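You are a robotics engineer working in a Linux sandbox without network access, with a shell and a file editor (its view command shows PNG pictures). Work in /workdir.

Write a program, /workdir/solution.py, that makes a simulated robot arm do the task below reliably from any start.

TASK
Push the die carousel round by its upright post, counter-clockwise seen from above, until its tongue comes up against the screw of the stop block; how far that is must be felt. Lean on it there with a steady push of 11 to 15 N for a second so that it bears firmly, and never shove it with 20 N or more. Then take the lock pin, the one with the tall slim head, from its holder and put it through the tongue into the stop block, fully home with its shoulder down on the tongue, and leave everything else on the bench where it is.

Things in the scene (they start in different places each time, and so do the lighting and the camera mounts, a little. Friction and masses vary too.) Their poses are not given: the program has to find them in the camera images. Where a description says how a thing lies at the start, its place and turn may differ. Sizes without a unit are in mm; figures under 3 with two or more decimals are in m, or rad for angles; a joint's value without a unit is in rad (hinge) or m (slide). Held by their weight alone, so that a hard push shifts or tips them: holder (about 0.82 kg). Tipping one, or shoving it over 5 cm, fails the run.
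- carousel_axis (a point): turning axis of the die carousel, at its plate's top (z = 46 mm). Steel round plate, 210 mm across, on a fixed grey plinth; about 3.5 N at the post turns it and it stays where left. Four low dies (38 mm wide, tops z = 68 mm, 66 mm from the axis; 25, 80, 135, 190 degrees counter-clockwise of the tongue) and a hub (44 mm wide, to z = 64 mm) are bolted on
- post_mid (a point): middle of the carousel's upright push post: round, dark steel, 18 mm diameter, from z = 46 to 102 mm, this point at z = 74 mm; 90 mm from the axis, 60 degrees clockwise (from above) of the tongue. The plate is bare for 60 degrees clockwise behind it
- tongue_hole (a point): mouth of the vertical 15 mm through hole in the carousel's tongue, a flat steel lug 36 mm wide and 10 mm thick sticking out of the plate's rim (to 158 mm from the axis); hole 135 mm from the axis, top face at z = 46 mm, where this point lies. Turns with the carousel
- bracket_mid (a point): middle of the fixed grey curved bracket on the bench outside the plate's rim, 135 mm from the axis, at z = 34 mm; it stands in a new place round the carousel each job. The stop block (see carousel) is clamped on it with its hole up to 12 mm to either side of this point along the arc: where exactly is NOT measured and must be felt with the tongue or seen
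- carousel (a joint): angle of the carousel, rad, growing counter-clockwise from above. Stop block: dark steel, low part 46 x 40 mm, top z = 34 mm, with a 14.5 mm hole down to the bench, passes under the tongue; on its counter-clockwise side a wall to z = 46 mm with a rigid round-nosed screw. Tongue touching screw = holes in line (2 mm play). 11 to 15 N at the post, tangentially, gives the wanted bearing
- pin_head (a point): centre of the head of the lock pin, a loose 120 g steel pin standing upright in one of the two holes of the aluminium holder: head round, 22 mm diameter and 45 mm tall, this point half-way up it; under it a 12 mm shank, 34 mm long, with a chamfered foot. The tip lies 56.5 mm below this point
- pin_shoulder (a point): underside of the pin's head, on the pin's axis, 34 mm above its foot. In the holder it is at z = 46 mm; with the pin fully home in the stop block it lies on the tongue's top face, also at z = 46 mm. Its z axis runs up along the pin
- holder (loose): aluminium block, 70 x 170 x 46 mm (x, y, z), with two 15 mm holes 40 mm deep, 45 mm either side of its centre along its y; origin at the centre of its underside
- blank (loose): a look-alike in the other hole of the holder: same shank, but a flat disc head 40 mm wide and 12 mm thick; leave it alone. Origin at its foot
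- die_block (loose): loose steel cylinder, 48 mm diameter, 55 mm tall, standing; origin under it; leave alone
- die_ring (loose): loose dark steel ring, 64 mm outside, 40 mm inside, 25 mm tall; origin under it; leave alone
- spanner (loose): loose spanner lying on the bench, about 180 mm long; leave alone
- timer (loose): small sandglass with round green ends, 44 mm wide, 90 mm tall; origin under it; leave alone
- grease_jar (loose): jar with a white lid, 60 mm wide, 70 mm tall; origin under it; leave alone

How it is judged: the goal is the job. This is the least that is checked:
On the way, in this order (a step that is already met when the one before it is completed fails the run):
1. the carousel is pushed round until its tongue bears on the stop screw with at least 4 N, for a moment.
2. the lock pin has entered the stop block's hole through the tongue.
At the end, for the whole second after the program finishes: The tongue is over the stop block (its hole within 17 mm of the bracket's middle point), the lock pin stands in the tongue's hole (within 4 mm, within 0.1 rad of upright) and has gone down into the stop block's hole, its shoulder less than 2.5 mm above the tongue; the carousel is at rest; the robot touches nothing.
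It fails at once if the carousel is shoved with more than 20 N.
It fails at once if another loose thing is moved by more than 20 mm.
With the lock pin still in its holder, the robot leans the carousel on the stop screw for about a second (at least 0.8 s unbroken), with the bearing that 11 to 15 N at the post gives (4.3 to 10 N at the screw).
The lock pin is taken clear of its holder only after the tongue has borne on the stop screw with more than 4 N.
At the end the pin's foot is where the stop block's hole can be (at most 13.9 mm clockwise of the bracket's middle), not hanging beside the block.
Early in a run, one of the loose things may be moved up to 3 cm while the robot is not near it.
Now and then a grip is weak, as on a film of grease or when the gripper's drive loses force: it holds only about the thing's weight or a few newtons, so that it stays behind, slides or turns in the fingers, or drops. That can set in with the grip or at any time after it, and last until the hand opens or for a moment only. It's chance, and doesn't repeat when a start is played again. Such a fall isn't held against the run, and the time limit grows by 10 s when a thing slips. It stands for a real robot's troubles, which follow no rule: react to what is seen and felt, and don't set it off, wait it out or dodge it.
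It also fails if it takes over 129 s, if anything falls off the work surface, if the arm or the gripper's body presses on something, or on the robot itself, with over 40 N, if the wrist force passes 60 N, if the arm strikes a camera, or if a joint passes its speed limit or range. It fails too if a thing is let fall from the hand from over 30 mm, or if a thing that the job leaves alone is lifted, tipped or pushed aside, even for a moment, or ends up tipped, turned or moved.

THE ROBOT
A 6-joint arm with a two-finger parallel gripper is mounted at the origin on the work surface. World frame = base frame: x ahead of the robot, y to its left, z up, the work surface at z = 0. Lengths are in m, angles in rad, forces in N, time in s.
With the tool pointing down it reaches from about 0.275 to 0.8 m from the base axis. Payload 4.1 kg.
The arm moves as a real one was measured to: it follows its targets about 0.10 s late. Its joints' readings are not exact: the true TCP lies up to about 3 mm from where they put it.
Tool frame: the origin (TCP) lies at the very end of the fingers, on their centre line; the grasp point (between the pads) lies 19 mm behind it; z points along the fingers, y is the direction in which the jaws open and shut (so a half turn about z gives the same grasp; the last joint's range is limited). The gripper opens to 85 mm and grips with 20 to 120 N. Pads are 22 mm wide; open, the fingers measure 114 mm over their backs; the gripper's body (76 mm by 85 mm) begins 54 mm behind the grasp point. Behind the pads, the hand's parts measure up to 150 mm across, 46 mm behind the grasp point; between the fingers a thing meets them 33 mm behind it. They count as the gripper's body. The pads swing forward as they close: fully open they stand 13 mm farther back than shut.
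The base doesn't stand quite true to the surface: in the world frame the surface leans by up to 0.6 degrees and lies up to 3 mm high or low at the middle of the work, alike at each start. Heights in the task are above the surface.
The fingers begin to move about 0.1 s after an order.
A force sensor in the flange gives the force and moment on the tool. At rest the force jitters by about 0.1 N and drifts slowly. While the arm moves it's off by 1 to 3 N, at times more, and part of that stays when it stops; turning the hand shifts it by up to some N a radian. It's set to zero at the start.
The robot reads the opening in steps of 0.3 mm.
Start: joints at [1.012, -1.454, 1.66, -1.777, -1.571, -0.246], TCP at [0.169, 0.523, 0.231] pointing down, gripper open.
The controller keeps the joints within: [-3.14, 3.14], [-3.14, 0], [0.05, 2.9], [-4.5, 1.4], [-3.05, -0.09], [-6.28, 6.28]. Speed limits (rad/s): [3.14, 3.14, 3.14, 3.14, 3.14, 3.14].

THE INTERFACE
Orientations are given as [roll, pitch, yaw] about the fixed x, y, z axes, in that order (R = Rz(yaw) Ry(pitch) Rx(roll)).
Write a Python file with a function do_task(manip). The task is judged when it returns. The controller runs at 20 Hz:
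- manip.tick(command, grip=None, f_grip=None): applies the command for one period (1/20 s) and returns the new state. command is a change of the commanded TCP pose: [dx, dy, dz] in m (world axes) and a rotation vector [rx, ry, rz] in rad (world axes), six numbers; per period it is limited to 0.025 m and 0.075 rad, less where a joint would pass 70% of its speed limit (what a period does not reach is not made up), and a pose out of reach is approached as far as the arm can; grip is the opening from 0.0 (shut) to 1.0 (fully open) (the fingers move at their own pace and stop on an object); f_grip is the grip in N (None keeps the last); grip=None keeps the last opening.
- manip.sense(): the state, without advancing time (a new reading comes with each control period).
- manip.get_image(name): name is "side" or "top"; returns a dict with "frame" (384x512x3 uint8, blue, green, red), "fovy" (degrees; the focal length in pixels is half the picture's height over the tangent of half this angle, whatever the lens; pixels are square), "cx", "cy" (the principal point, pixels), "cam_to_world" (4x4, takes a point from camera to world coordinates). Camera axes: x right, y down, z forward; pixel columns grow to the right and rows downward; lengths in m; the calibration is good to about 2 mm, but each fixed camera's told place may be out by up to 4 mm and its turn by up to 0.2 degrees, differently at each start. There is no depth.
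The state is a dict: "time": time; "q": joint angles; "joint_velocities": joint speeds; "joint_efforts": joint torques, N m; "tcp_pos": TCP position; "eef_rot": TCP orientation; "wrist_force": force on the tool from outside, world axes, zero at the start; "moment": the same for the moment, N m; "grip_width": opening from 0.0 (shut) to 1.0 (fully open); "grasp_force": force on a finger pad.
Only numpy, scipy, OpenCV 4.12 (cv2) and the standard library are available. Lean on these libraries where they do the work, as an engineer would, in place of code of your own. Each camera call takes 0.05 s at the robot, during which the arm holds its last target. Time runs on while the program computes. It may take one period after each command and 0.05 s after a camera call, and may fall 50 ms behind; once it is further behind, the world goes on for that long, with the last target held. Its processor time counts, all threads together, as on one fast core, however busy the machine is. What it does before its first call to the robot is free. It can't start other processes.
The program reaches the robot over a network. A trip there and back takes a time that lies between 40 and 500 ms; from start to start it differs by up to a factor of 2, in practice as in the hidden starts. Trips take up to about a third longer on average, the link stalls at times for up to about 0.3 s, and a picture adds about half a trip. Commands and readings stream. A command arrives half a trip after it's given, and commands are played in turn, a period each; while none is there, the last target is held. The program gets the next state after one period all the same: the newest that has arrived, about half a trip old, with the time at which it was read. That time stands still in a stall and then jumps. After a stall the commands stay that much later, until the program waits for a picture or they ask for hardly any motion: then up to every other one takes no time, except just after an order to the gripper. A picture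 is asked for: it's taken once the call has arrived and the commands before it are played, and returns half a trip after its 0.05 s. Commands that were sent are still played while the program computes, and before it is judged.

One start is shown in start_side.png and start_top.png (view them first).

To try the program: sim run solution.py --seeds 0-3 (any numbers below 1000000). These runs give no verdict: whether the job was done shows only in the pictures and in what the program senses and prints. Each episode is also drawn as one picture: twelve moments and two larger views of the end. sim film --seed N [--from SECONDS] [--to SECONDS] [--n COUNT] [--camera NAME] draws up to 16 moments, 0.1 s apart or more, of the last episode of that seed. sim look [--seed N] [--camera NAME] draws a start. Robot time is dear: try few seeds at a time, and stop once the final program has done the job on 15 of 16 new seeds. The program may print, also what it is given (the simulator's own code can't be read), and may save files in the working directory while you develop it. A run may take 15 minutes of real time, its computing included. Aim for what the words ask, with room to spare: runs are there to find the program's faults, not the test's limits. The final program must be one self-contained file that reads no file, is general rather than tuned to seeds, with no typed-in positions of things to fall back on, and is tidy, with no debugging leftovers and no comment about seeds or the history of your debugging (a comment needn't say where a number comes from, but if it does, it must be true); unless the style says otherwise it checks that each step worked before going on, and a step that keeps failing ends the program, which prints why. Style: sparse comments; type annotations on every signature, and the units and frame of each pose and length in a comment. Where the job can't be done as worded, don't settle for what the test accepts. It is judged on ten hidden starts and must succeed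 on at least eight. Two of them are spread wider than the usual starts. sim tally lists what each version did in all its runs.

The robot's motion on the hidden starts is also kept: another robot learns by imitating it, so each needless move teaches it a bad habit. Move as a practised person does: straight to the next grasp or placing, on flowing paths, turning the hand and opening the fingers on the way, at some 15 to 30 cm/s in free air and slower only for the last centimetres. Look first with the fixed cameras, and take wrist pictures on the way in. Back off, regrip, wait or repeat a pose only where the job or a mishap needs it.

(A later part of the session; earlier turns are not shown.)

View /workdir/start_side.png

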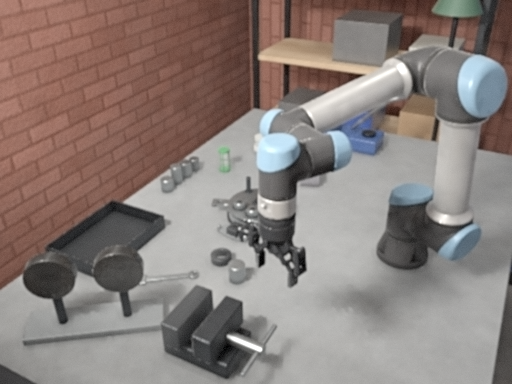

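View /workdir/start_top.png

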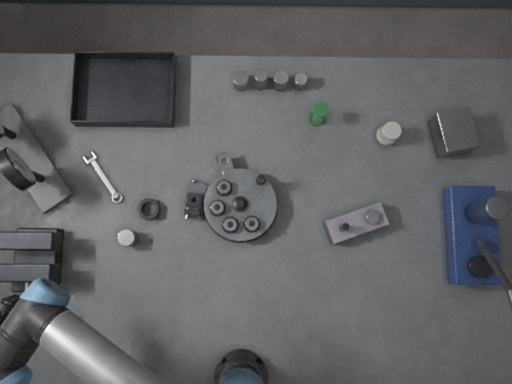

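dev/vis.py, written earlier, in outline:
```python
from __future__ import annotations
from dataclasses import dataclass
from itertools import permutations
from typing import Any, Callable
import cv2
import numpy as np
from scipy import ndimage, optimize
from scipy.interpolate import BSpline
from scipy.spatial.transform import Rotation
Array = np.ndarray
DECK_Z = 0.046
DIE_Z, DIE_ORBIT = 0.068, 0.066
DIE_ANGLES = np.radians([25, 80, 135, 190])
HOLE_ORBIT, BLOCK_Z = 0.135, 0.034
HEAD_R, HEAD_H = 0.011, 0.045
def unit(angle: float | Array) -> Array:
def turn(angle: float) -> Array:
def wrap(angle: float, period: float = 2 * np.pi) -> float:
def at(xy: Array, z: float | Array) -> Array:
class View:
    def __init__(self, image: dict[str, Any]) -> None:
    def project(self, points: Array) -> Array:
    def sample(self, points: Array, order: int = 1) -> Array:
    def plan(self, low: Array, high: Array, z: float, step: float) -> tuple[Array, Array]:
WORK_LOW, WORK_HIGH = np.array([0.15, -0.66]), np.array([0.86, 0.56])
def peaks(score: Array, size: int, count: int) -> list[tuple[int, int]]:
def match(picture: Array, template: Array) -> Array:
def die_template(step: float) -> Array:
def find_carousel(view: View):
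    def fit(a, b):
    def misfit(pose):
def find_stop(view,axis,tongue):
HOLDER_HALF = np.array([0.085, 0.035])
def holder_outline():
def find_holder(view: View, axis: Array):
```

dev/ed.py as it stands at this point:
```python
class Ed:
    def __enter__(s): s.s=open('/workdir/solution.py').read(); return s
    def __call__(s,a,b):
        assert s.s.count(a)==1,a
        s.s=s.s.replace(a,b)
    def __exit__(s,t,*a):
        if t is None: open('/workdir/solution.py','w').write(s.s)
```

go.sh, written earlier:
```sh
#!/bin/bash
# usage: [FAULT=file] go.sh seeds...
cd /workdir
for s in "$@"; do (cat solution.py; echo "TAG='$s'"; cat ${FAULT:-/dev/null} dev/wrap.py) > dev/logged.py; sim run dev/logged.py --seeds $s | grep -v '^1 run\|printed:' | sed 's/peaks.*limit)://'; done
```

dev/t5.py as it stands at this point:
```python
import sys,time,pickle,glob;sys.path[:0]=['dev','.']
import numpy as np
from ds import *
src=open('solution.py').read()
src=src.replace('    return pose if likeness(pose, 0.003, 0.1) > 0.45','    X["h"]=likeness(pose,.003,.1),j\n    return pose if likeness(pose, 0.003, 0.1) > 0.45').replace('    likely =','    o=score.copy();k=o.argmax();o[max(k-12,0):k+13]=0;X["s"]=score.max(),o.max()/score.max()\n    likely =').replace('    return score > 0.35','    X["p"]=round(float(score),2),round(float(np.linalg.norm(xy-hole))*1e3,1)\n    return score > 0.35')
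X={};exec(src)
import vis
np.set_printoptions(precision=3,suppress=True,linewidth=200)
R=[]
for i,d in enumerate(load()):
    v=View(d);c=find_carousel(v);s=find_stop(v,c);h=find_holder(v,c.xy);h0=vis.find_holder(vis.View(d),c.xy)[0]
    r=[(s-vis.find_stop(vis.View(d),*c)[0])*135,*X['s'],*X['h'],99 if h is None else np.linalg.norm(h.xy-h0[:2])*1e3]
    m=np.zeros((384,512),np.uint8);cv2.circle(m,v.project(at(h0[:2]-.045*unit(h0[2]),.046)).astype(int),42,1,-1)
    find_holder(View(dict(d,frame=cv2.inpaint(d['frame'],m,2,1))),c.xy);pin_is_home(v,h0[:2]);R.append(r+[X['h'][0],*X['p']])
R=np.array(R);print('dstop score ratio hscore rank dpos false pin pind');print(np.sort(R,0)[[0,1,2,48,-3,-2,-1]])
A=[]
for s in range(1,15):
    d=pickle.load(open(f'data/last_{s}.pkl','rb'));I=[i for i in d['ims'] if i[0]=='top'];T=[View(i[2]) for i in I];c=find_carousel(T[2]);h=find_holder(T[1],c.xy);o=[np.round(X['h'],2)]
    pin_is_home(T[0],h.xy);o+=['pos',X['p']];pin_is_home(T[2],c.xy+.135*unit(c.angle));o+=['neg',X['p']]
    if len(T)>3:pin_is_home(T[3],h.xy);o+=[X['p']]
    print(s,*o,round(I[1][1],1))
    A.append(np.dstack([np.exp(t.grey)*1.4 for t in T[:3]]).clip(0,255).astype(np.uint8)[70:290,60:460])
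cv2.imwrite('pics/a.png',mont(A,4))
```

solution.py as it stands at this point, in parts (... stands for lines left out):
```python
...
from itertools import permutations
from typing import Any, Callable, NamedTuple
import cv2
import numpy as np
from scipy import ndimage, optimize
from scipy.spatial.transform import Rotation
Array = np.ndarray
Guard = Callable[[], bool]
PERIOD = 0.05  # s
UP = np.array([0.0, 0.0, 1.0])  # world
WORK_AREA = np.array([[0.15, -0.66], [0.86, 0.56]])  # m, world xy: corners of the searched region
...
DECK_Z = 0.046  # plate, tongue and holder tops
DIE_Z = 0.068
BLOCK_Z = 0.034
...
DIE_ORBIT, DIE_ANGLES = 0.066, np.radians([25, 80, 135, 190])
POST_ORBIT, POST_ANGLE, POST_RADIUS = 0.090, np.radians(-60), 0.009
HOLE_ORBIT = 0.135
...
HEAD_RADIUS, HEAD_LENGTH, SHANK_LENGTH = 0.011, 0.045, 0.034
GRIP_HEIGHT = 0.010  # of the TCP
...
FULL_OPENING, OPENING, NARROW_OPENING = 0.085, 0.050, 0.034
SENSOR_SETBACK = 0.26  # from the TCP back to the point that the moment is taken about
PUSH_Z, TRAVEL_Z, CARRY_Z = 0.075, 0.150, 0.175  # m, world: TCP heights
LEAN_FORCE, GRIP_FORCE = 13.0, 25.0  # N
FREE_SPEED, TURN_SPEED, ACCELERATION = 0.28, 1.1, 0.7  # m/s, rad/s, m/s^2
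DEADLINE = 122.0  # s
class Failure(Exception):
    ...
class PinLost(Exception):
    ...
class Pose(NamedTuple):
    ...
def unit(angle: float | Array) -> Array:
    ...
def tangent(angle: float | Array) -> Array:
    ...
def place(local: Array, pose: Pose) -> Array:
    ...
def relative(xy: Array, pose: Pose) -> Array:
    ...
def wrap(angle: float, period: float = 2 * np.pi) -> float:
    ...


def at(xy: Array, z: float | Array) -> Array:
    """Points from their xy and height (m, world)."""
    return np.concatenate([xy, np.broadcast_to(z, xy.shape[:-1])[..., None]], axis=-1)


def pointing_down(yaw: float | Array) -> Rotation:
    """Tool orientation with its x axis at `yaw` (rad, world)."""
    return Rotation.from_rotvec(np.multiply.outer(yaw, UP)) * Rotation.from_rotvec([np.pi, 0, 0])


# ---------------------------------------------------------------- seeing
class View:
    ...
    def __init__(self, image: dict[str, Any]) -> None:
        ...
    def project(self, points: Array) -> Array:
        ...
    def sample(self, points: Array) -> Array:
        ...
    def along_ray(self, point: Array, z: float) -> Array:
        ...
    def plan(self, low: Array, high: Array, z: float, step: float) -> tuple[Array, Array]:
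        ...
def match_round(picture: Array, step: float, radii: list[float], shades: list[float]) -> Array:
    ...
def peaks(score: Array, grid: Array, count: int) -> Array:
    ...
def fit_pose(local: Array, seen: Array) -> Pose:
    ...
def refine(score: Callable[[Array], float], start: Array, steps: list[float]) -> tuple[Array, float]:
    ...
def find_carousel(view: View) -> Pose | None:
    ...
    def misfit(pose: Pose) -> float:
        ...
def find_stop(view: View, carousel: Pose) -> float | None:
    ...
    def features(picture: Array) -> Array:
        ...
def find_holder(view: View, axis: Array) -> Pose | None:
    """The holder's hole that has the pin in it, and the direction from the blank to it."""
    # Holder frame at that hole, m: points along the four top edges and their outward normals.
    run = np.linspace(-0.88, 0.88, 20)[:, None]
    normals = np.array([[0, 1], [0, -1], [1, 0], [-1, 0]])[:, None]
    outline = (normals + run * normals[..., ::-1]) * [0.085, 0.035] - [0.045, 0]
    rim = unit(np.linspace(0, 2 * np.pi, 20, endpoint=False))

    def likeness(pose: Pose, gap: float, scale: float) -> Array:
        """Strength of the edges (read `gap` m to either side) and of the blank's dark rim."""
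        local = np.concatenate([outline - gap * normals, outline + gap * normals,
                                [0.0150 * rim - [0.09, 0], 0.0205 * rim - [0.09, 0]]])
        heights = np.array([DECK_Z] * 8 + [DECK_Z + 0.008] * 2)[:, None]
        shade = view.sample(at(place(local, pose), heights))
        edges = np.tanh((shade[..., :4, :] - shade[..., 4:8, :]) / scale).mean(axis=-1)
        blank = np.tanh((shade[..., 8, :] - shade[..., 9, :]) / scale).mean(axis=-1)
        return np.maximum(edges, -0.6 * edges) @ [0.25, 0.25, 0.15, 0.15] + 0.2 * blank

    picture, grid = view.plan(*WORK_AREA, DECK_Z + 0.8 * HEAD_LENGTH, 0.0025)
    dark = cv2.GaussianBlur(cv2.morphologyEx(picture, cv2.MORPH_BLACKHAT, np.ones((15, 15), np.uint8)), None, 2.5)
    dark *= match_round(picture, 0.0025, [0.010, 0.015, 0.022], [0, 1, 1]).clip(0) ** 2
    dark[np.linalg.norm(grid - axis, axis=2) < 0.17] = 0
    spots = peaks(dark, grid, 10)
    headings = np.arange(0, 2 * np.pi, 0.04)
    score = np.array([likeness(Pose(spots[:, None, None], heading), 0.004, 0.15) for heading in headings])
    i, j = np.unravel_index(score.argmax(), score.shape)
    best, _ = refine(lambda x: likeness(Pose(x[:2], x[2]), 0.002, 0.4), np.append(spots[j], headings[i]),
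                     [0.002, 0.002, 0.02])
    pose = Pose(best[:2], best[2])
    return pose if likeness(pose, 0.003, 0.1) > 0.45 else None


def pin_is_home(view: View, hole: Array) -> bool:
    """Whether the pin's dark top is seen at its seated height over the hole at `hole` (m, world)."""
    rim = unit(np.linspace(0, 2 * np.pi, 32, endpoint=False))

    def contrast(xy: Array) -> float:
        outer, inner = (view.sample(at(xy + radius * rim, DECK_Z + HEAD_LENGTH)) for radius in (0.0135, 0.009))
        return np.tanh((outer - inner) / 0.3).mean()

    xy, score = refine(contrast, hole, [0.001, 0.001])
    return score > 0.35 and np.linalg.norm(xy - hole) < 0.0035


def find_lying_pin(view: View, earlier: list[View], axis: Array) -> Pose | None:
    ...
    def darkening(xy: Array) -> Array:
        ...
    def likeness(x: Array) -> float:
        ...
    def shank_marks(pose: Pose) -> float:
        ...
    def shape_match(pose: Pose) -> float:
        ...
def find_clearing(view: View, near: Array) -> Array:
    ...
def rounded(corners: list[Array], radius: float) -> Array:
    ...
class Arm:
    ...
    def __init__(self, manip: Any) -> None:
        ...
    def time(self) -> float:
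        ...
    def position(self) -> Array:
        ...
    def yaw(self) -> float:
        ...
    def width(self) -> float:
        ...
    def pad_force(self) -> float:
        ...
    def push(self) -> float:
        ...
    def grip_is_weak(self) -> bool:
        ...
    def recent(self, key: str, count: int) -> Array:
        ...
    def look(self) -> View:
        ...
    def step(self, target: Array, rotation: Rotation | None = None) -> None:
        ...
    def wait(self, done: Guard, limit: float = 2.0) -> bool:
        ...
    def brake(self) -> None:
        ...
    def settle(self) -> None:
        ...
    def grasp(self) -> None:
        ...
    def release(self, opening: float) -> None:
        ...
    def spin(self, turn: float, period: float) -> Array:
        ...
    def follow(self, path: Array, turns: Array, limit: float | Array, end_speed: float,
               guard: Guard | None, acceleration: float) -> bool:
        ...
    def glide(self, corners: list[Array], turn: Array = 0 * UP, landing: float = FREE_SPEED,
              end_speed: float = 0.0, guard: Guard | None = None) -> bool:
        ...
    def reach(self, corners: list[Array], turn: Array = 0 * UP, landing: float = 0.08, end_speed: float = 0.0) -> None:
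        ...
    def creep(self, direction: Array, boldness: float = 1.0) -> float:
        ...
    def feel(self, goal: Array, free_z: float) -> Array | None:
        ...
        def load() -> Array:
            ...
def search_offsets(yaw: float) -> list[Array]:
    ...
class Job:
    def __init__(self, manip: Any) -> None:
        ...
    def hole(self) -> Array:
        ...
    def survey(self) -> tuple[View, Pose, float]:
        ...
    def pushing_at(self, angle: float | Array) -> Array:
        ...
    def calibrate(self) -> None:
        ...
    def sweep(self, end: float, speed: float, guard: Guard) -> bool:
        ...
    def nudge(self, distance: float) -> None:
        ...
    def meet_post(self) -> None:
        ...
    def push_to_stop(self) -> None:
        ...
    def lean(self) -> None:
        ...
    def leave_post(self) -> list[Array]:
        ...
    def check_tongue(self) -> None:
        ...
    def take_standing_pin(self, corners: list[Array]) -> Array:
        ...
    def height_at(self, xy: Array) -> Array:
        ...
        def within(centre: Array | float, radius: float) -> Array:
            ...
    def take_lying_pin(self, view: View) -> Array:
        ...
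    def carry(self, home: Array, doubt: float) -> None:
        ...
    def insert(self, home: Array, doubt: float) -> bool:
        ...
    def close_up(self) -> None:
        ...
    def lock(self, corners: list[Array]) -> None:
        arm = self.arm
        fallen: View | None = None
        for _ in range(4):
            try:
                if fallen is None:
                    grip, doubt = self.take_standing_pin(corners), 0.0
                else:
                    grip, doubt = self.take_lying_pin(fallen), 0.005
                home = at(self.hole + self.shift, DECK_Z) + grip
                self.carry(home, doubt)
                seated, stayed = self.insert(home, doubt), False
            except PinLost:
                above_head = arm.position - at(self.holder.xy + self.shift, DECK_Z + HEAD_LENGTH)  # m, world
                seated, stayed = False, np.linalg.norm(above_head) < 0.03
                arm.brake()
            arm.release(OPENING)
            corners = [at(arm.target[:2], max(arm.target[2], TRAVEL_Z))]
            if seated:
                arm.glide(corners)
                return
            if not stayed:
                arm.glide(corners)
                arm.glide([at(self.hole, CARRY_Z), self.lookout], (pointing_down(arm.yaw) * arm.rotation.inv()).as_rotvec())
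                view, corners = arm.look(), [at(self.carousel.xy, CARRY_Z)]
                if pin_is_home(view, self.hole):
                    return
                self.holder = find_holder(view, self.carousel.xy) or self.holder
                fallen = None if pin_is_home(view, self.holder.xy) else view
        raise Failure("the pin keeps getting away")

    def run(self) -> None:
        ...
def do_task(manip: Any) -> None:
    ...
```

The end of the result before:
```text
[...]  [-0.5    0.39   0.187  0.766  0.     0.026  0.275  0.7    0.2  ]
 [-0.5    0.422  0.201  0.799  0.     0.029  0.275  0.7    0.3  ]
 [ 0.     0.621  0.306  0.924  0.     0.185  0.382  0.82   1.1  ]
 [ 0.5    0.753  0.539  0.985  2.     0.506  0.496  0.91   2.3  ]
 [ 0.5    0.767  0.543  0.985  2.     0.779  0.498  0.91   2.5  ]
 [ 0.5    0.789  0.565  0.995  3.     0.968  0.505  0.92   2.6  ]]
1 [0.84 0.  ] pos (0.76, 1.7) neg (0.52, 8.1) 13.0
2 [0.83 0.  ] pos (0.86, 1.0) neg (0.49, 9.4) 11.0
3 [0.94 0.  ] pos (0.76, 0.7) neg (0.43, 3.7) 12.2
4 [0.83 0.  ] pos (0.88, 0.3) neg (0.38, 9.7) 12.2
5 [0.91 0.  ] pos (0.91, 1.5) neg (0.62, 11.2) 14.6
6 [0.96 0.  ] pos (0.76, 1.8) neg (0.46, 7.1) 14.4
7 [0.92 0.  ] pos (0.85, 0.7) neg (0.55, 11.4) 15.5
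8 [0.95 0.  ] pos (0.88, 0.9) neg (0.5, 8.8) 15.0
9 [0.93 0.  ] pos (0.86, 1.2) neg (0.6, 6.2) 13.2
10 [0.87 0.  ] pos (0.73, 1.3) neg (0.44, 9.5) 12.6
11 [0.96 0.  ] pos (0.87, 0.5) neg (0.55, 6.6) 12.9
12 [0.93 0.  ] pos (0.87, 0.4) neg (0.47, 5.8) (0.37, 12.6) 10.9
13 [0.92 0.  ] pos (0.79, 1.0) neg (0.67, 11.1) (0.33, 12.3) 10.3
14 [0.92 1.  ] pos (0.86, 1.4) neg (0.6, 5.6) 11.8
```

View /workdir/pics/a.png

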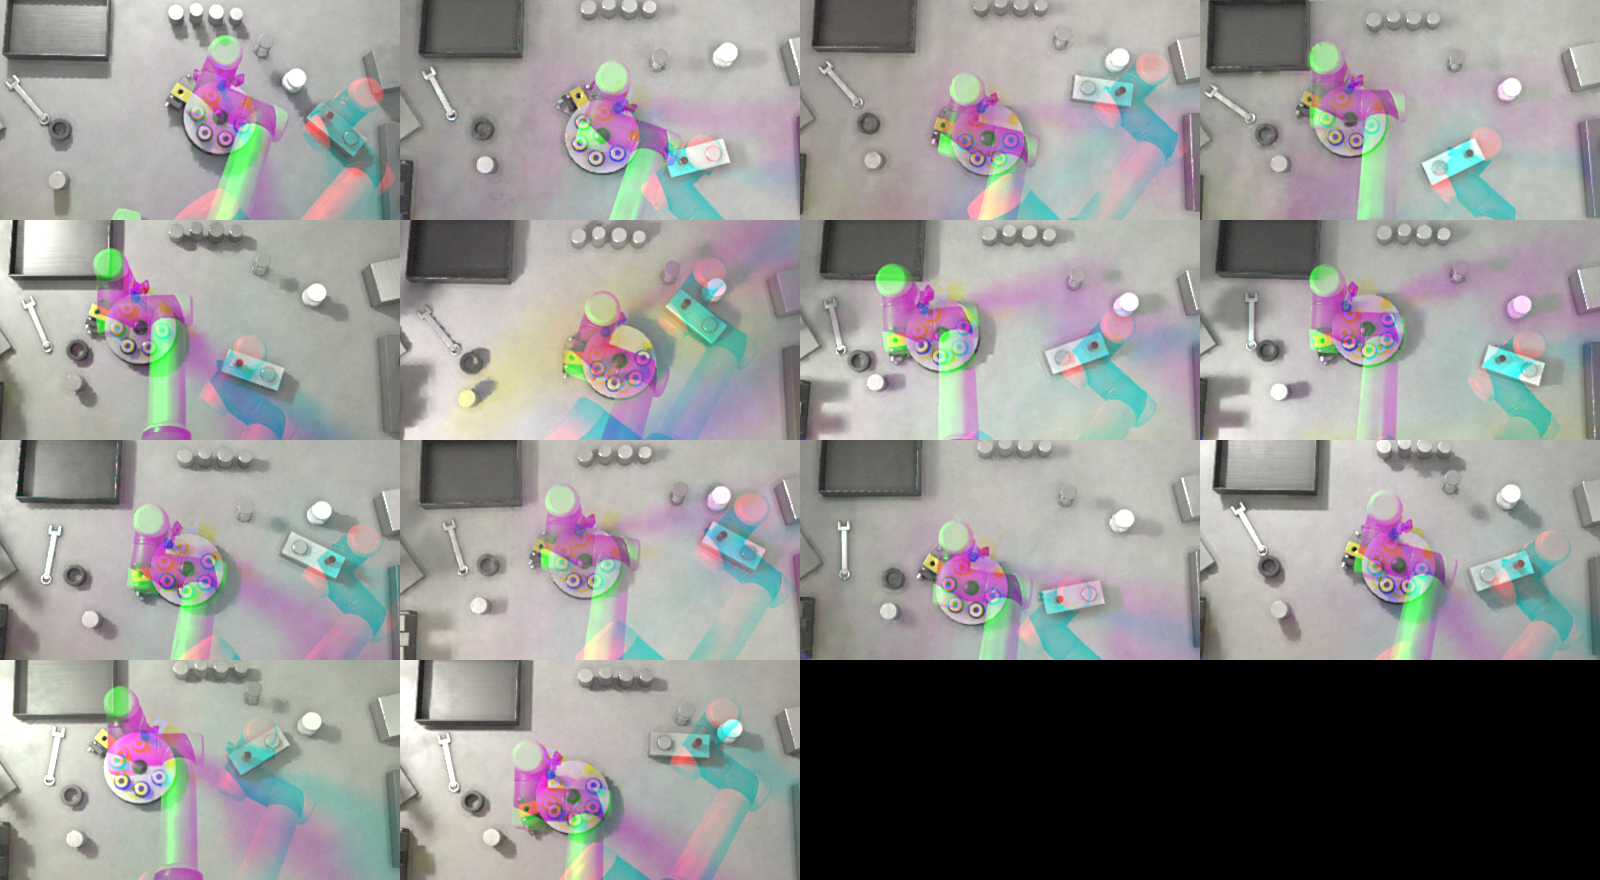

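```bash
cd /workdir; sed -i 's/0.003, 0.1) > 0.45/0.003, 0.1) > 0.6/' solution.py
cat > dev/f_misc.py <<'E'
FS = {'n': 0, 'h': 0}
_pih = pin_is_home
def pin_is_home(v, h):
    r = _pih(v, h); print('  pin_is_home', h, r); return r
_carry = Job.carry
def carry(self, home, doubt):
    if TAG == '15': home[:2] += 0.0055 * unit(self.stop)
    if TAG == '16': home[:2] -= 0.0030 * tangent(self.stop)
    return _carry(self, home, doubt)
Job.carry = carry
_fh = find_holder
def find_holder(v, a):
    FS['h'] += 1
    return None if TAG == '17' and FS['h'] == 1 else _fh(v, a)
def FAULT(n, arm, c, g, f):
    if TAG == '17' and ('carry' in n or FS['n']):
        FS['n'] += 1
        if FS['n'] < 9: g = 0.3
    if TAG == '18' and ('insert' in n or FS['n']):
        FS['n'] += 1
        if 5 < FS['n'] < 10: g = 0.3
    return c, g, f
E
FAULT=dev/f_misc.py dev/go.sh 15 16 17 18
```

```text
seed 15: ran (54.62 s, 0.11 s of it while the program computed)
   {'wrist_N': 14.63, 'joint_speed': 0.26}
    lean 12.9 N max 12.9 for 2.2 s shift [ 0.9 -1.9]
      feel t=19.6 [569.6 164.9  90.8] [-1.4 -0.3  6.7]  pad 27.8
      feel t=21.4 [572.9 164.1  92.2] None  pad 27.3
      feel t=22.6 [574.2 163.9  90.9] [-1.4 -0.3  7.6]  pad 27.9
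      feel t=25.6 [565.9 165.6  92.3] None  pad 27.2
      feel t=26.9 [565.1 165.9  90.9] [-1.4 -0.3  7. ]  pad 27.7
      feel t=29.8 [570.3 161.3  92.3] None  pad 27.3
      feel t=31.1 [571.4 160.6  90.7] [-1.3 -0.2  6.8]  pad 27.8
      feel t=33.8 [572.  167.5  92.1] None  pad 27.3
      feel t=35.0 [572.4 168.7  90.9] [-1.7 -0.4  7.7]  pad 28.0
      feel t=38.0 [566.9 162.3  92.3] None  pad 27.2
      feel t=39.6 [566.2 161.5  89.4] None  pad 27.2
      feel t=51.9 [566.5 161.5  57. ] [-1.1  0.   6.4]  pad 27.8
    Done: the pin is home.
seed 15 drawn, picture: /workdir/pics/film_31_15.png
seed 16: ran (41.91 s, 0.1 s of it while the program computed)
   {'wrist_N': 15.29, 'joint_speed': 0.36}
    lean 13.5 N max 13.6 for 1.5 s shift [0.8 3.9]
      feel t=22.6 [531.  140.8  88.5] [-2.1 -1.1  1. ]  pad 27.1
      feel t=24.1 [530.1 140.4  88.5] None  pad 26.9
      feel t=29.6 [529.9 140.3  75. ] [-1.9 -1.   0.1]  pad 26.9
      feel t=39.1 [529.3 139.9  56.4] [-1.4  0.1  7.6]  pad 27.7
    Done: the pin is home.
seed 16 drawn, picture: /workdir/pics/film_32_16.png
seed 17: ran (38.36 s, 0.16 s of it while the program computed)
   {'wrist_N': 13.5, 'joint_speed': 0.3}
    lean 0.0 N max 12.9 for 2.4 s shift [ 6.  -4.3]
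      pin_is_home [0.552 0.071] False
      pin_is_home [ 0.512 -0.244] True
      feel t=33.0 [558.   67.1  88.4] None  pad 27.0
      feel t=35.5 [558.4  67.   56.5] [-1.   0.3  6.6]  pad 27.7
    Done: the pin is home.
seed 17 drawn, picture: /workdir/pics/film_33_17.png
seed 18: ran (35.63 s, 0.11 s of it while the program computed)
   {'wrist_N': 15.71, 'joint_speed': 0.37}
    lean 13.0 N max 13.0 for 2.2 s shift [ 0.  -2.1]
      feel t=20.6 [541.5  69.8  91.5] [-1.7  0.2 10.2] slipped pad 25.1
      feel t=22.5 [544.3  71.3  92.8] None slipped pad 24.5
      feel t=23.5 [545.5  71.7  92. ] [-1.5  0.   7.4] slipped pad 25.5
      feel t=26.7 [537.8  68.3  93.4] None slipped pad 24.5
      feel t=27.9 [537.4  67.9  92.1] [0.7 0.9 6.5] slipped pad 25.4
      feel t=30.3 [542.2  67.7  93.4] [-1.4  1.1  0.4] slipped pad 24.5
      pin_is_home [0.541 0.072] True
    Done: the pin is home.
seed 18 drawn, picture: /workdir/pics/film_34_18.png
```

```bash
cd /workdir; cat > dev/t6.py <<'E'
exec(open('dev/t5.py').read().split('import vis')[0])
d=pickle.load(open('data/last_18.pkl','rb'));T=[View(i[2]) for i in d['ims']];c=find_carousel(T[2]);h=c.xy+.135*unit(c.angle)
for t in T[2:]:pin_is_home(t,h);print(X['p'],find_carousel(t))
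E
python3 dev/t6.py; sed -n '/^class Job/,$p' solution.py; awk 'length>120{print FILENAME": "FNR}' solution.py
```

View /workdir/pics/film_34_18.png

```text
(0.51, 5.5) Pose(xy=array([ 0.5287078 , -0.06262312]), angle=np.float64(1.478251092371232))
(0.75, 1.4) Pose(xy=array([ 0.52860286, -0.06247258]), angle=np.float64(1.4740252418903443))
class Job:
    def __init__(self, manip: Any) -> None:
        self.arm = Arm(manip)
        self.lookout = self.arm.target  # m, world: here the arm is out of the camera's way
        self.bench_view, self.carousel, self.stop = self.survey()
        self.turned_view: View | None = None
        self.holder: Pose | None = None
        self.angle = self.carousel.angle + POST_ANGLE  # rad, world: where the pushing pad puts the post
        self.touches: list[Array] = []  # m, world: the TCP on meeting the post, and at the stop
        self.shift = np.zeros(2)  # m, world: where the arm feels things less where the camera sees them

    @property
    def hole(self) -> Array:
        return self.carousel.xy + HOLE_ORBIT * unit(self.stop)  # m, world, as seen

    def survey(self) -> tuple[View, Pose, float]:
        for _ in range(3):
            view = self.arm.look()
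            carousel = find_carousel(view)
            stop = None if carousel is None else find_stop(view, carousel)
            if stop is not None:
                return view, carousel, stop
        raise Failure("the carousel and its stop block can't be made out")

    def pushing_at(self, angle: float | Array) -> Array:
        """TCP position (m, world) at which the rear pad touches a post standing at `angle` (rad, world)."""
        ahead = OPENING / 2 - POST_RADIUS  # m
        return at(self.carousel.xy + self.shift + POST_ORBIT * unit(angle) + ahead * tangent(angle), PUSH_Z)

    def calibrate(self) -> None:
        """Each touch of the post gives the camera's error in the direction of that push."""
        angles = np.array([self.carousel.angle, self.stop])[:len(self.touches)] + POST_ANGLE
        misses = np.sum((self.touches - self.pushing_at(angles))[:, :2] * tangent(angles), axis=1)  # m
        self.shift = self.shift + np.linalg.lstsq(tangent(angles), misses, rcond=None)[0]

    def sweep(self, end: float, speed: float, guard: Guard) -> bool:
        """Take the hand round the axis to `end` (rad, world), easing in any change of calibration."""
        arm, start = self.arm, self.arm.rotation
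        angles = np.linspace(self.angle, end, 100)
        path = self.pushing_at(angles) + np.outer(np.linspace(1, 0, 100), arm.target - self.pushing_at(self.angle))
        finished = arm.follow(path, np.outer(angles - self.angle, UP), speed, 0.0, guard, 0.2)
        self.angle += (arm.rotation * start.inv()).magnitude()
        return finished

    def nudge(self, distance: float) -> None:
        """Advance by `distance` (m) along the post's orbit."""
        turn = distance / POST_ORBIT
        move = self.pushing_at(self.angle + turn) - self.pushing_at(self.angle)
        self.angle += turn
        self.arm.step(self.arm.target + move, Rotation.from_rotvec(turn * UP) * self.arm.rotation)

    def meet_post(self) -> None:
        arm, post = self.arm, self.angle
        self.angle -= 0.013 / POST_ORBIT
        start = self.pushing_at(self.angle)
        arm.opening = OPENING
        arm.reach([at(start[:2], TRAVEL_Z), start], arm.spin(self.angle - arm.yaw, np.pi), 0.12, 0.02)
        if self.sweep(post + 0.025 / POST_ORBIT, 0.02, lambda: arm.push > 1.0):
            raise Failure("the post wasn't felt where it was seen")
        self.touches.append(arm.recent("tcp_pos", 2))
        self.calibrate()

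    def push_to_stop(self) -> None:
        arm, end = self.arm, self.stop + POST_ANGLE
        doubt = 0.002 + 0.008 * abs(np.sin(self.stop - self.carousel.angle))  # m along the orbit
        if not self.sweep(max(end - doubt / POST_ORBIT, self.angle + 0.01), 0.08, lambda: arm.push > 12):
            self.nudge(max((arm.position - arm.target)[:2] @ tangent(self.angle), -0.006))
        while 2 * arm.recent("grasp_force", 3) < 7.5:
            if self.angle > end + 0.6:
                raise Failure("the tongue never came up against the stop screw")
            self.nudge(arm.creep(at(tangent(self.angle), 0.0)))

    def lean(self) -> None:
        """Bear on the stop for a second, using the time to see where the holder now stands."""
        arm = self.arm
        for _ in range(8):
            settled = arm.time + 0.55
            arm.wait(lambda: arm.time > settled)
            if abs(arm.push - LEAN_FORCE) > 1.0:
                distance = np.clip((LEAN_FORCE - arm.push) / 8000, -0.004, 0.0005)  # m, at about 8 N/mm
                for _ in range(3):
                    self.nudge(distance / 3)
                continue
            until, first = arm.time + 1.0, len(arm.readings)
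            self.holder = find_holder(arm.look(), self.carousel.xy)
            arm.wait(lambda: arm.time > until)
            if all(11.5 < 2 * reading["grasp_force"] < 14.5 for reading in arm.readings[first:]):
                bent = at(0.0004 * tangent(self.angle), 0.0)  # m, world: the finger's give
                self.touches.append(arm.recent("tcp_pos", 3) - bent)
                self.calibrate()
                return
        raise Failure("the push on the stop wouldn't settle between 11 and 15 N")

    def leave_post(self) -> list[Array]:
        """Corners (m, world) still to be passed to clear the post; steps aside if the arm hid the holder."""
        arm = self.arm
        clear = arm.target - at(0.008 * tangent(self.angle), 0.0)
        corners = [clear, at(clear[:2], TRAVEL_Z)]
        for share in (0.3, 1.0):
            if self.holder is None:
                arm.glide([*corners, at(clear[:2], TRAVEL_Z) * (1 - share) + self.lookout * share])
                self.holder, corners = find_holder(arm.look(), self.carousel.xy), []
        if self.holder is None:
            raise Failure("the lock pin can't be made out in its holder")
        return corners

    def check_tongue(self) -> None:
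        """See that the tongue lies over the stop block, and where exactly."""
        self.turned_view = self.arm.look()
        seen = find_carousel(self.turned_view)
        if seen is not None:
            if wrap(seen.angle - self.stop) * HOLE_ORBIT < -0.008:
                raise Failure("the carousel stopped short of the stop screw")
            self.stop += wrap(seen.angle - self.stop)
            self.calibrate()

    def take_standing_pin(self, corners: list[Array]) -> Array:
        """Grip the pin in the holder, going by `corners`. Returns the TCP's offset from the shoulder (m, world)."""
        arm = self.arm
        xy = self.holder.xy + self.shift
        arm.reach([*corners, at(xy, TRAVEL_Z), at(xy, DECK_Z + GRIP_HEIGHT)])
        if self.turned_view is None:
            arm.opening = 0.0
            arm.step(arm.target)
            self.check_tongue()
        arm.grasp()
        along_pads = unit(arm.yaw)  # the jaws centre the pin only across this direction
        return at(along_pads * ((xy - self.holder.xy - self.shift) @ along_pads), GRIP_HEIGHT)

    def height_at(self, xy: Array) -> Array:
        """Height (m) of the carousel, stop block or holder at points seen at `xy` (m, world)."""
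        local = relative(xy, Pose(self.carousel.xy, self.stop))  # m, carousel frame

        def within(centre: Array | float, radius: float) -> Array:
            return np.linalg.norm(local - centre, axis=-1) < radius

        dies = np.any([within(die, 0.019) for die in DIE_ORBIT * unit(DIE_ANGLES)], axis=0) | within(0.0, 0.022)
        holder = np.all(abs(relative(xy, self.holder) + [0.045, 0]) < [0.085, 0.035], axis=-1)
        deck = within(0.0, 0.105) | within(np.array([HOLE_ORBIT, 0.01]), 0.035) | holder
        return np.select([within(POST_ORBIT * unit(POST_ANGLE), 0.014), dies, deck], [0.102, DIE_Z, DECK_Z])

    def take_lying_pin(self, view: View) -> Array:
        """Lay the fallen pin on bare bench, grip it aslant there and turn it upright.
        Returns the TCP's offset from the shoulder (m, world)."""
        arm = self.arm
        seen = find_lying_pin(view, [self.bench_view, self.turned_view], self.carousel.xy)
        if seen is None:
            raise Failure("the dropped pin is nowhere to be seen")
        floor = float(min(self.height_at(seen.xy), DECK_Z))  # m, world
        pin = Pose(view.along_ray(at(seen.xy, DECK_Z), floor + HEAD_RADIUS), seen.angle)
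        fingers = np.array([[x, y] for x in (-0.011, 0, 0.011) for y in (-0.026, -0.018, 0.018, 0.026)])  # m, tool
        room = [x for x in (-0.004, 0.004, -0.012, 0.012, 0.02)  # m from the head's middle towards its top
                if self.height_at(place(fingers + [x, 0], pin)).max() <= floor]
        if not room or not 0.28 < np.linalg.norm(pin.xy) < 0.79:
            raise Failure("the dropped pin lies where the fingers can't get at it")
        xy = place(np.array([room[0], 0]), pin) + self.shift
        arm.opening, arm.grip_force = NARROW_OPENING, 60.0
        arm.glide([at(self.carousel.xy, CARRY_Z), at(xy, TRAVEL_Z)], arm.spin(pin.angle - arm.yaw, np.pi))
        arm.reach([at(xy, floor + 0.006)], landing=0.03)
        arm.feel(at(xy, floor - 0.008), arm.recent("wrist_force", 20)[2])
        arm.glide([at(xy, arm.position[2] + 0.003)])
        arm.grasp()

        above_floor = arm.target[2] - floor  # m
        clearing = find_clearing(view, pin.xy)
        heading = np.arctan2(clearing[1], clearing[0]) + np.pi / 2  # rad, world: the arm tilts the hand easily this way
        spot = clearing - 0.03 * unit(heading)
        arm.glide([at(xy, TRAVEL_Z)])
        arm.glide([at(spot, TRAVEL_Z)], arm.spin(heading - pin.angle, 2 * np.pi))
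        arm.glide([at(spot, above_floor + 0.004)], landing=0.05)
        arm.feel(at(spot, above_floor - 0.006), arm.recent("wrist_force", 20)[2])
        bench = arm.position[2] - 0.002  # m, world
        arm.release(NARROW_OPENING)

        grip_height = 0.017  # m, pin frame: the pads' corners stay clear of the shoulder
        spot = spot + (grip_height - HEAD_LENGTH / 2 - room[0]) * unit(heading)
        side = at(tangent(heading), 0.0)
        arm.glide([at(spot, bench + HEAD_RADIUS + 0.005)])
        arm.glide([at(spot, bench + HEAD_RADIUS + 0.001)], side * np.pi / 4)
        arm.grasp()
        arm.glide([at(spot, TRAVEL_Z)])
        arm.glide([at(spot, CARRY_Z)], -side * np.pi / 2)
        return at(-0.001 * unit(heading), grip_height + bench)

    def carry(self, home: Array, doubt: float) -> None:
        """Bring the foot to just over the tongue. `home` is the TCP position with the pin seated, and
        `doubt` how much lower the foot may be (m, world); a slip adds to that."""
        arm = self.arm
        hover = home + (SHANK_LENGTH + 0.002 + doubt) * UP
        cautious = hover + 0.012 * UP
        corners = [at(arm.target[:2], CARRY_Z), at(home[:2], CARRY_Z), hover]
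        if not arm.glide(corners, landing=0.06, guard=lambda: arm.slipped and np.linalg.norm(arm.target - hover) < 0.018):
            arm.glide([at(home[:2], min(cautious[2], arm.target[2]))], landing=0.06)

    def insert(self, home: Array, doubt: float) -> bool:
        """Feel the pin in, `home` and `doubt` as for `carry`. True if it was felt to seat; False if it is
        in the tongue but only a look can tell how deep."""
        arm = self.arm
        free_z = arm.recent("wrist_force", 20)[2]
        mouth = home[2] + SHANK_LENGTH  # m, world: TCP height at which the foot meets the tongue
        offsets, eased, aligned, sure = search_offsets(arm.yaw), 0, False, doubt == 0
        while True:
            xy = arm.target[:2]
            load = arm.feel(at(xy, mouth - 0.002), free_z) if arm.target[2] > mouth else None
            if load is None:
                if sure and not arm.slipped:
                    arm.glide([at(xy, home[2] + 0.0025)], landing=0.05, guard=lambda: arm.slipped)
                load = arm.feel(at(xy, home[2] - 0.003 - doubt), free_z)
            if load is None:
                return False
            depth, side = mouth - arm.position[2], np.linalg.norm(load[:2])  # m, N
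            on_edge = side > max(1.0, 0.4 * load[2])
            if depth > 0.020 and not on_edge:
                return True
            raised, sure = at(xy, arm.position[2] + 0.0015), False
            if on_edge and eased < 4:
                eased += 1
                arm.glide([raised + at(0.0012 * load[:2] / side, 0.0)])
            elif depth > 0.004 + doubt / 2:
                if aligned:
                    return False
                # Through the tongue but on top of the block: take the tongue back to the screw.
                arm.glide([raised])
                aligned, eased = True, 0
                self.close_up()
            elif offsets:
                mouth, eased = max(mouth, arm.position[2]), 0
                arm.glide([raised])
                if arm.feel(at(home[:2] + offsets.pop(0), raised[2]), free_z) is not None:
                    return False
            else:
                raise Failure("the pin won't go into the tongue's hole")

    def close_up(self) -> None:
        arm, onward = self.arm, at(tangent(self.stop), 0.0)
        arm.settle()
        start, zero = arm.target, arm.recent("moment", 3)
        while np.linalg.norm(arm.recent("moment", 3) - zero) < 1.3 and (arm.target - start) @ onward < 0.015:
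            arm.step(arm.target + onward * arm.creep(onward, 0.7))
        arm.glide([arm.target - 0.002 * onward])

    def lock(self, corners: list[Array]) -> None:
        arm = self.arm
        fallen: View | None = None
        for _ in range(4):
            try:
                if fallen is None:
                    grip, doubt = self.take_standing_pin(corners), 0.0
                else:
                    grip, doubt = self.take_lying_pin(fallen), 0.005
                home = at(self.hole + self.shift, DECK_Z) + grip
                self.carry(home, doubt)
                seated, stayed = self.insert(home, doubt), False
            except PinLost:
                above_head = arm.position - at(self.holder.xy + self.shift, DECK_Z + HEAD_LENGTH)  # m, world
                seated, stayed = False, np.linalg.norm(above_head) < 0.03
                arm.brake()
            arm.release(OPENING)
            corners = [at(arm.target[:2], max(arm.target[2], TRAVEL_Z))]
            if seated:
                arm.glide(corners)
                return
            if not stayed:
                arm.glide(corners)
                arm.glide([at(self.hole, CARRY_Z), self.lookout], (pointing_down(arm.yaw) * arm.rotation.inv()).as_rotvec())
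                view, corners = arm.look(), [at(self.carousel.xy, CARRY_Z)]
                if pin_is_home(view, self.hole):
                    return
                self.holder = find_holder(view, self.carousel.xy) or self.holder
                fallen = None if pin_is_home(view, self.holder.xy) else view
        raise Failure("the pin keeps getting away")

    def run(self) -> None:
        self.meet_post()
        self.push_to_stop()
        self.lean()
        self.lock(self.leave_post())


def do_task(manip: Any) -> None:
    cv2.setNumThreads(1)
    try:
        Job(manip).run()
        print("Done: the pin is home.")
    except Failure as failure:
        print(f"Stopped: {failure}.")
solution.py: 679
solution.py: 752
```

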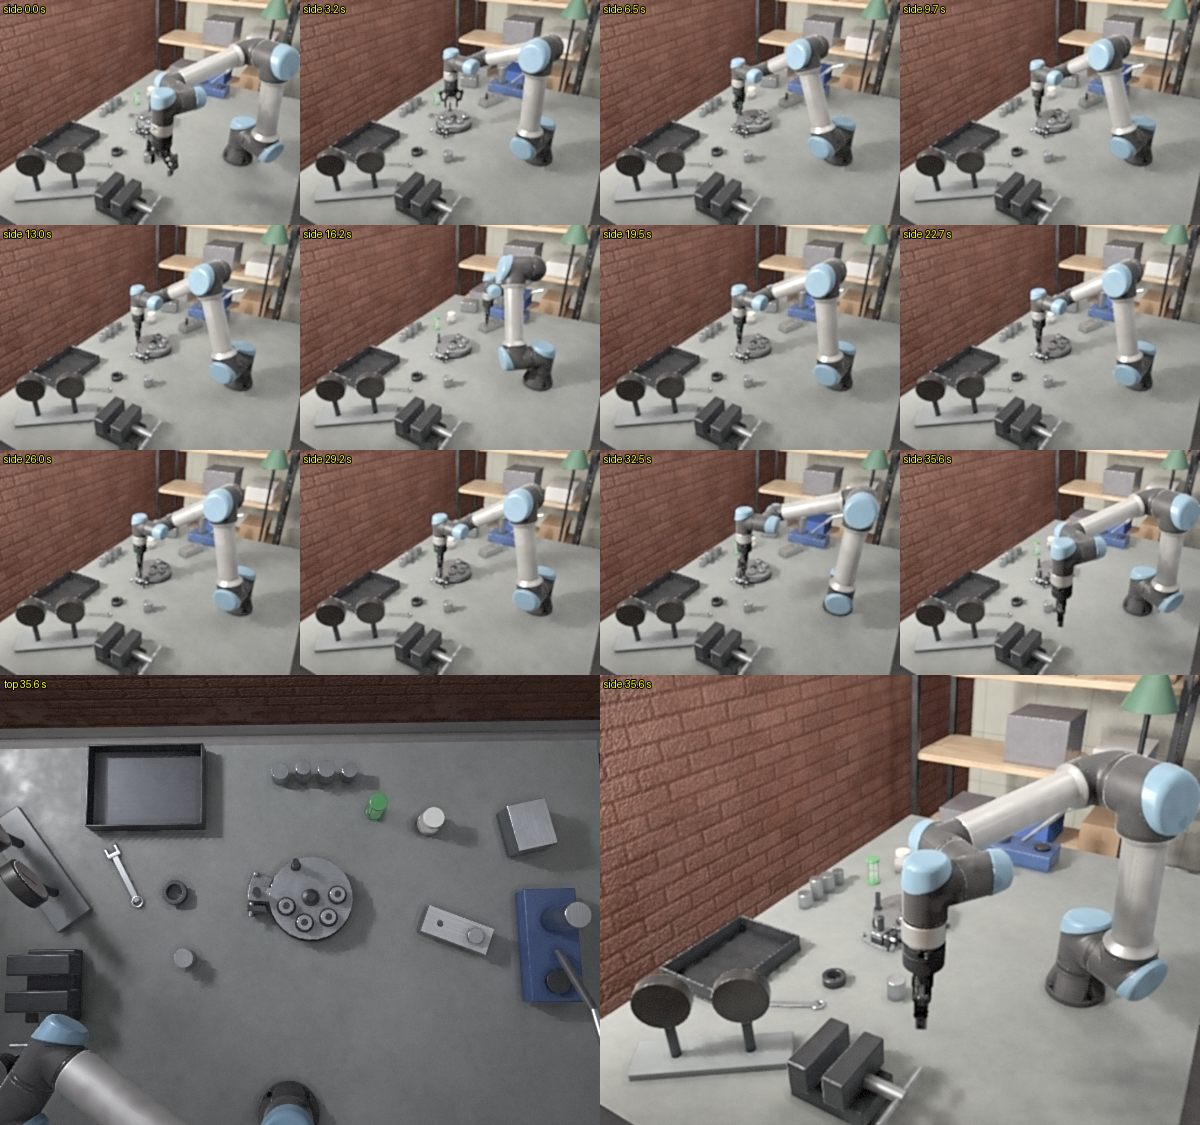

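```bash
cd /workdir; PYTHONPATH=dev python3 - <<'E'
from ed import Ed
with Ed() as rep:
    rep('''def pin_is_home(view: View, hole: Array) -> bool:
    """Whether the pin's dark top is seen at its seated height over the hole at `hole` (m, world)."""''','''def pin_is_home(view: View, hole: Array, tolerance: float) -> bool:
    """Whether the pin's dark top is seen at its seated height within `tolerance` of `hole` (m, world)."""''')
    rep('score > 0.35 and np.linalg.norm(xy - hole) < 0.0035','score > 0.55 and np.linalg.norm(xy - hole) < tolerance')
    rep('rcond=None','rcond=0.1')
    rep('''        floor = float(min(''','''        if np.linalg.norm(seen.xy - self.hole) < 0.02:
            raise Failure("the pin is at the tongue's hole, but can't be seen to be home")
        floor = float(min(''')
    rep('  # rad, world: the arm tilts the hand easily this way','  # rad, world: across the arm')
    rep('''        if not arm.glide(corners, landing=0.06, guard=lambda: arm.slipped and np.linalg.norm(arm.target - hover) < 0.018):
            arm.glide([at(home[:2], min(cautious[2], arm.target[2]))], landing=0.06)''','''        if not arm.glide(corners, landing=0.06,
                         guard=lambda: arm.slipped and np.linalg.norm(arm.target - hover) < 0.018):
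            arm.glide([at(home[:2], min(hover[2] + 0.012, arm.target[2]))], landing=0.06)''')
    rep('''        cautious = hover + 0.012 * UP
''','')
    rep('''                # Through the tongue but on top of the block: take the tongue back to the screw.
''','')
    rep('''    def close_up(self) -> None:
''','''    def close_up(self) -> None:
        """With the pin through the tongue but on top of the block, take the tongue back to the screw."""
''')
    a=rep.s.index('    def lock(');b=rep.s.index('    def run(')
    rep.s=rep.s[:a]+'''    def stand_back(self) -> View:
        arm = self.arm
        upright = (pointing_down(arm.yaw) * arm.rotation.inv()).as_rotvec()  # rad, world
        arm.glide([at(self.hole, CARRY_Z), self.lookout], upright)
        return arm.look()

    def lock(self, corners: list[Array]) -> None:
        """Fetch the pin by way of `corners` (m, world) and put it home, going after it if it gets away."""
        arm = self.arm
        fallen: View | None = None
        for _ in range(5):
            try:
                if fallen is None:
                    grip, doubt = self.take_standing_pin(corners), 0.0  # m, world
                else:
                    grip, doubt = self.take_lying_pin(fallen), 0.005
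                home = at(self.hole + self.shift, DECK_Z) + grip  # m, world
                self.carry(home, doubt)
                seated, stayed = self.insert(home, doubt), False
                if arm.slipped:
                    print("The grip slipped on the way.")
            except PinLost:
                above_head = arm.position - at(self.holder.xy + self.shift, DECK_Z + HEAD_LENGTH)  # m, world
                seated, stayed = False, np.linalg.norm(above_head) < 0.03
                print("The pin stayed in the holder." if stayed else "The pin is not in the hand.")
                arm.brake()
            arm.release(OPENING)
            corners = [at(arm.target[:2], max(arm.target[2], TRAVEL_Z))]
            if stayed:
                continue
            arm.glide(corners)
            if seated:
                return
            view, corners = self.stand_back(), [at(self.carousel.xy, CARRY_Z)]
            if pin_is_home(view, self.hole, 0.0035):
                return
            self.holder = find_holder(view, self.carousel.xy) or self.holder
            fallen = None if pin_is_home(view, self.holder.xy, 0.005) else view
        raise Failure("the pin keeps getting away")

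'''+rep.s[b:]
    rep('''                self.calibrate()
                return
''','''                self.calibrate()
                print(f"Leaned on the stop with {arm.push:.1f} N.")
                return
''')
    rep('        start = self.pushing_at(self.angle)\n','        start = self.pushing_at(self.angle)  # m, world\n')
    rep('at(0.008 * tangent(self.angle), 0.0)\n','at(0.008 * tangent(self.angle), 0.0)  # m, world\n')
    rep('        xy = self.holder.xy + self.shift\n','        xy = self.holder.xy + self.shift  # m, world\n')
    rep('0]), pin) + self.shift\n','0]), pin) + self.shift  # m, world\n')
    rep('0.03 * unit(heading)\n','0.03 * unit(heading)  # m, world\n')
    rep('+ doubt) * UP\n','+ doubt) * UP  # m, world\n')
    rep('+ 0.0015), False\n','+ 0.0015), False  # m, world\n')
    rep('def pointing_down(yaw: float | Array)','def pointing_down(yaw: float)')
    rep('np.multiply.outer(yaw, UP)','yaw * UP')
E
python3 - <<'E'
import ast
t=ast.parse(open('/workdir/solution.py').read())
for n in ast.walk(t):
    if isinstance(n,ast.FunctionDef) and (n.returns is None or any(a.annotation is None and a.arg!='self' for a in n.args.args)):print(n.name)
names=[n.id for n in ast.walk(t) if isinstance(n,ast.Name)]+[n.attr for n in ast.walk(t) if isinstance(n,ast.Attribute)]
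print([n for n in set(names) if n.isupper() and names.count(n)==1],[n.name for n in ast.walk(t) if isinstance(n,ast.FunctionDef) and n.name not in names])
E
sim run solution.py --seeds 200-203
```

```text
['INTER_CUBIC', 'BORDER_REPLICATE', 'COLOR_BGR2GRAY'] ['do_task', '__init__', '__init__', '__init__']
seed 200: ran (30.01 s)
  peaks (forces smoothed over 0.04 s; joint_speed as a share of its limit): {'wrist_N': 12.73, 'joint_speed': 0.29}
  printed:
    Leaned on the stop with 12.3 N.
    Done: the pin is home.
seed 201: ran (26.31 s)
  peaks (forces smoothed over 0.04 s; joint_speed as a share of its limit): {'wrist_N': 14.47, 'joint_speed': 0.36}
  printed:
    Leaned on the stop with 13.5 N.
    Done: the pin is home.
seed 202: ran (27.67 s)
  peaks (forces smoothed over 0.04 s; joint_speed as a share of its limit): {'wrist_N': 15.4, 'joint_speed': 0.33}
  printed:
    Leaned on the stop with 12.9 N.
    Done: the pin is home.
seed 203: ran (22.55 s)
  peaks (forces smoothed over 0.04 s; joint_speed as a share of its limit): {'wrist_N': 14.45, 'joint_speed': 0.3}
  printed:
    Leaned on the stop with 12.8 N.
    Done: the pin is home.
seed 200 drawn, picture: /workdir/pics/film_38_200.png
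seed 201 drawn, picture: /workdir/pics/film_38_201.png
seed 202 drawn, picture: /workdir/pics/film_38_202.png
seed 203 drawn, picture: /workdir/pics/film_38_203.png
4 run
```

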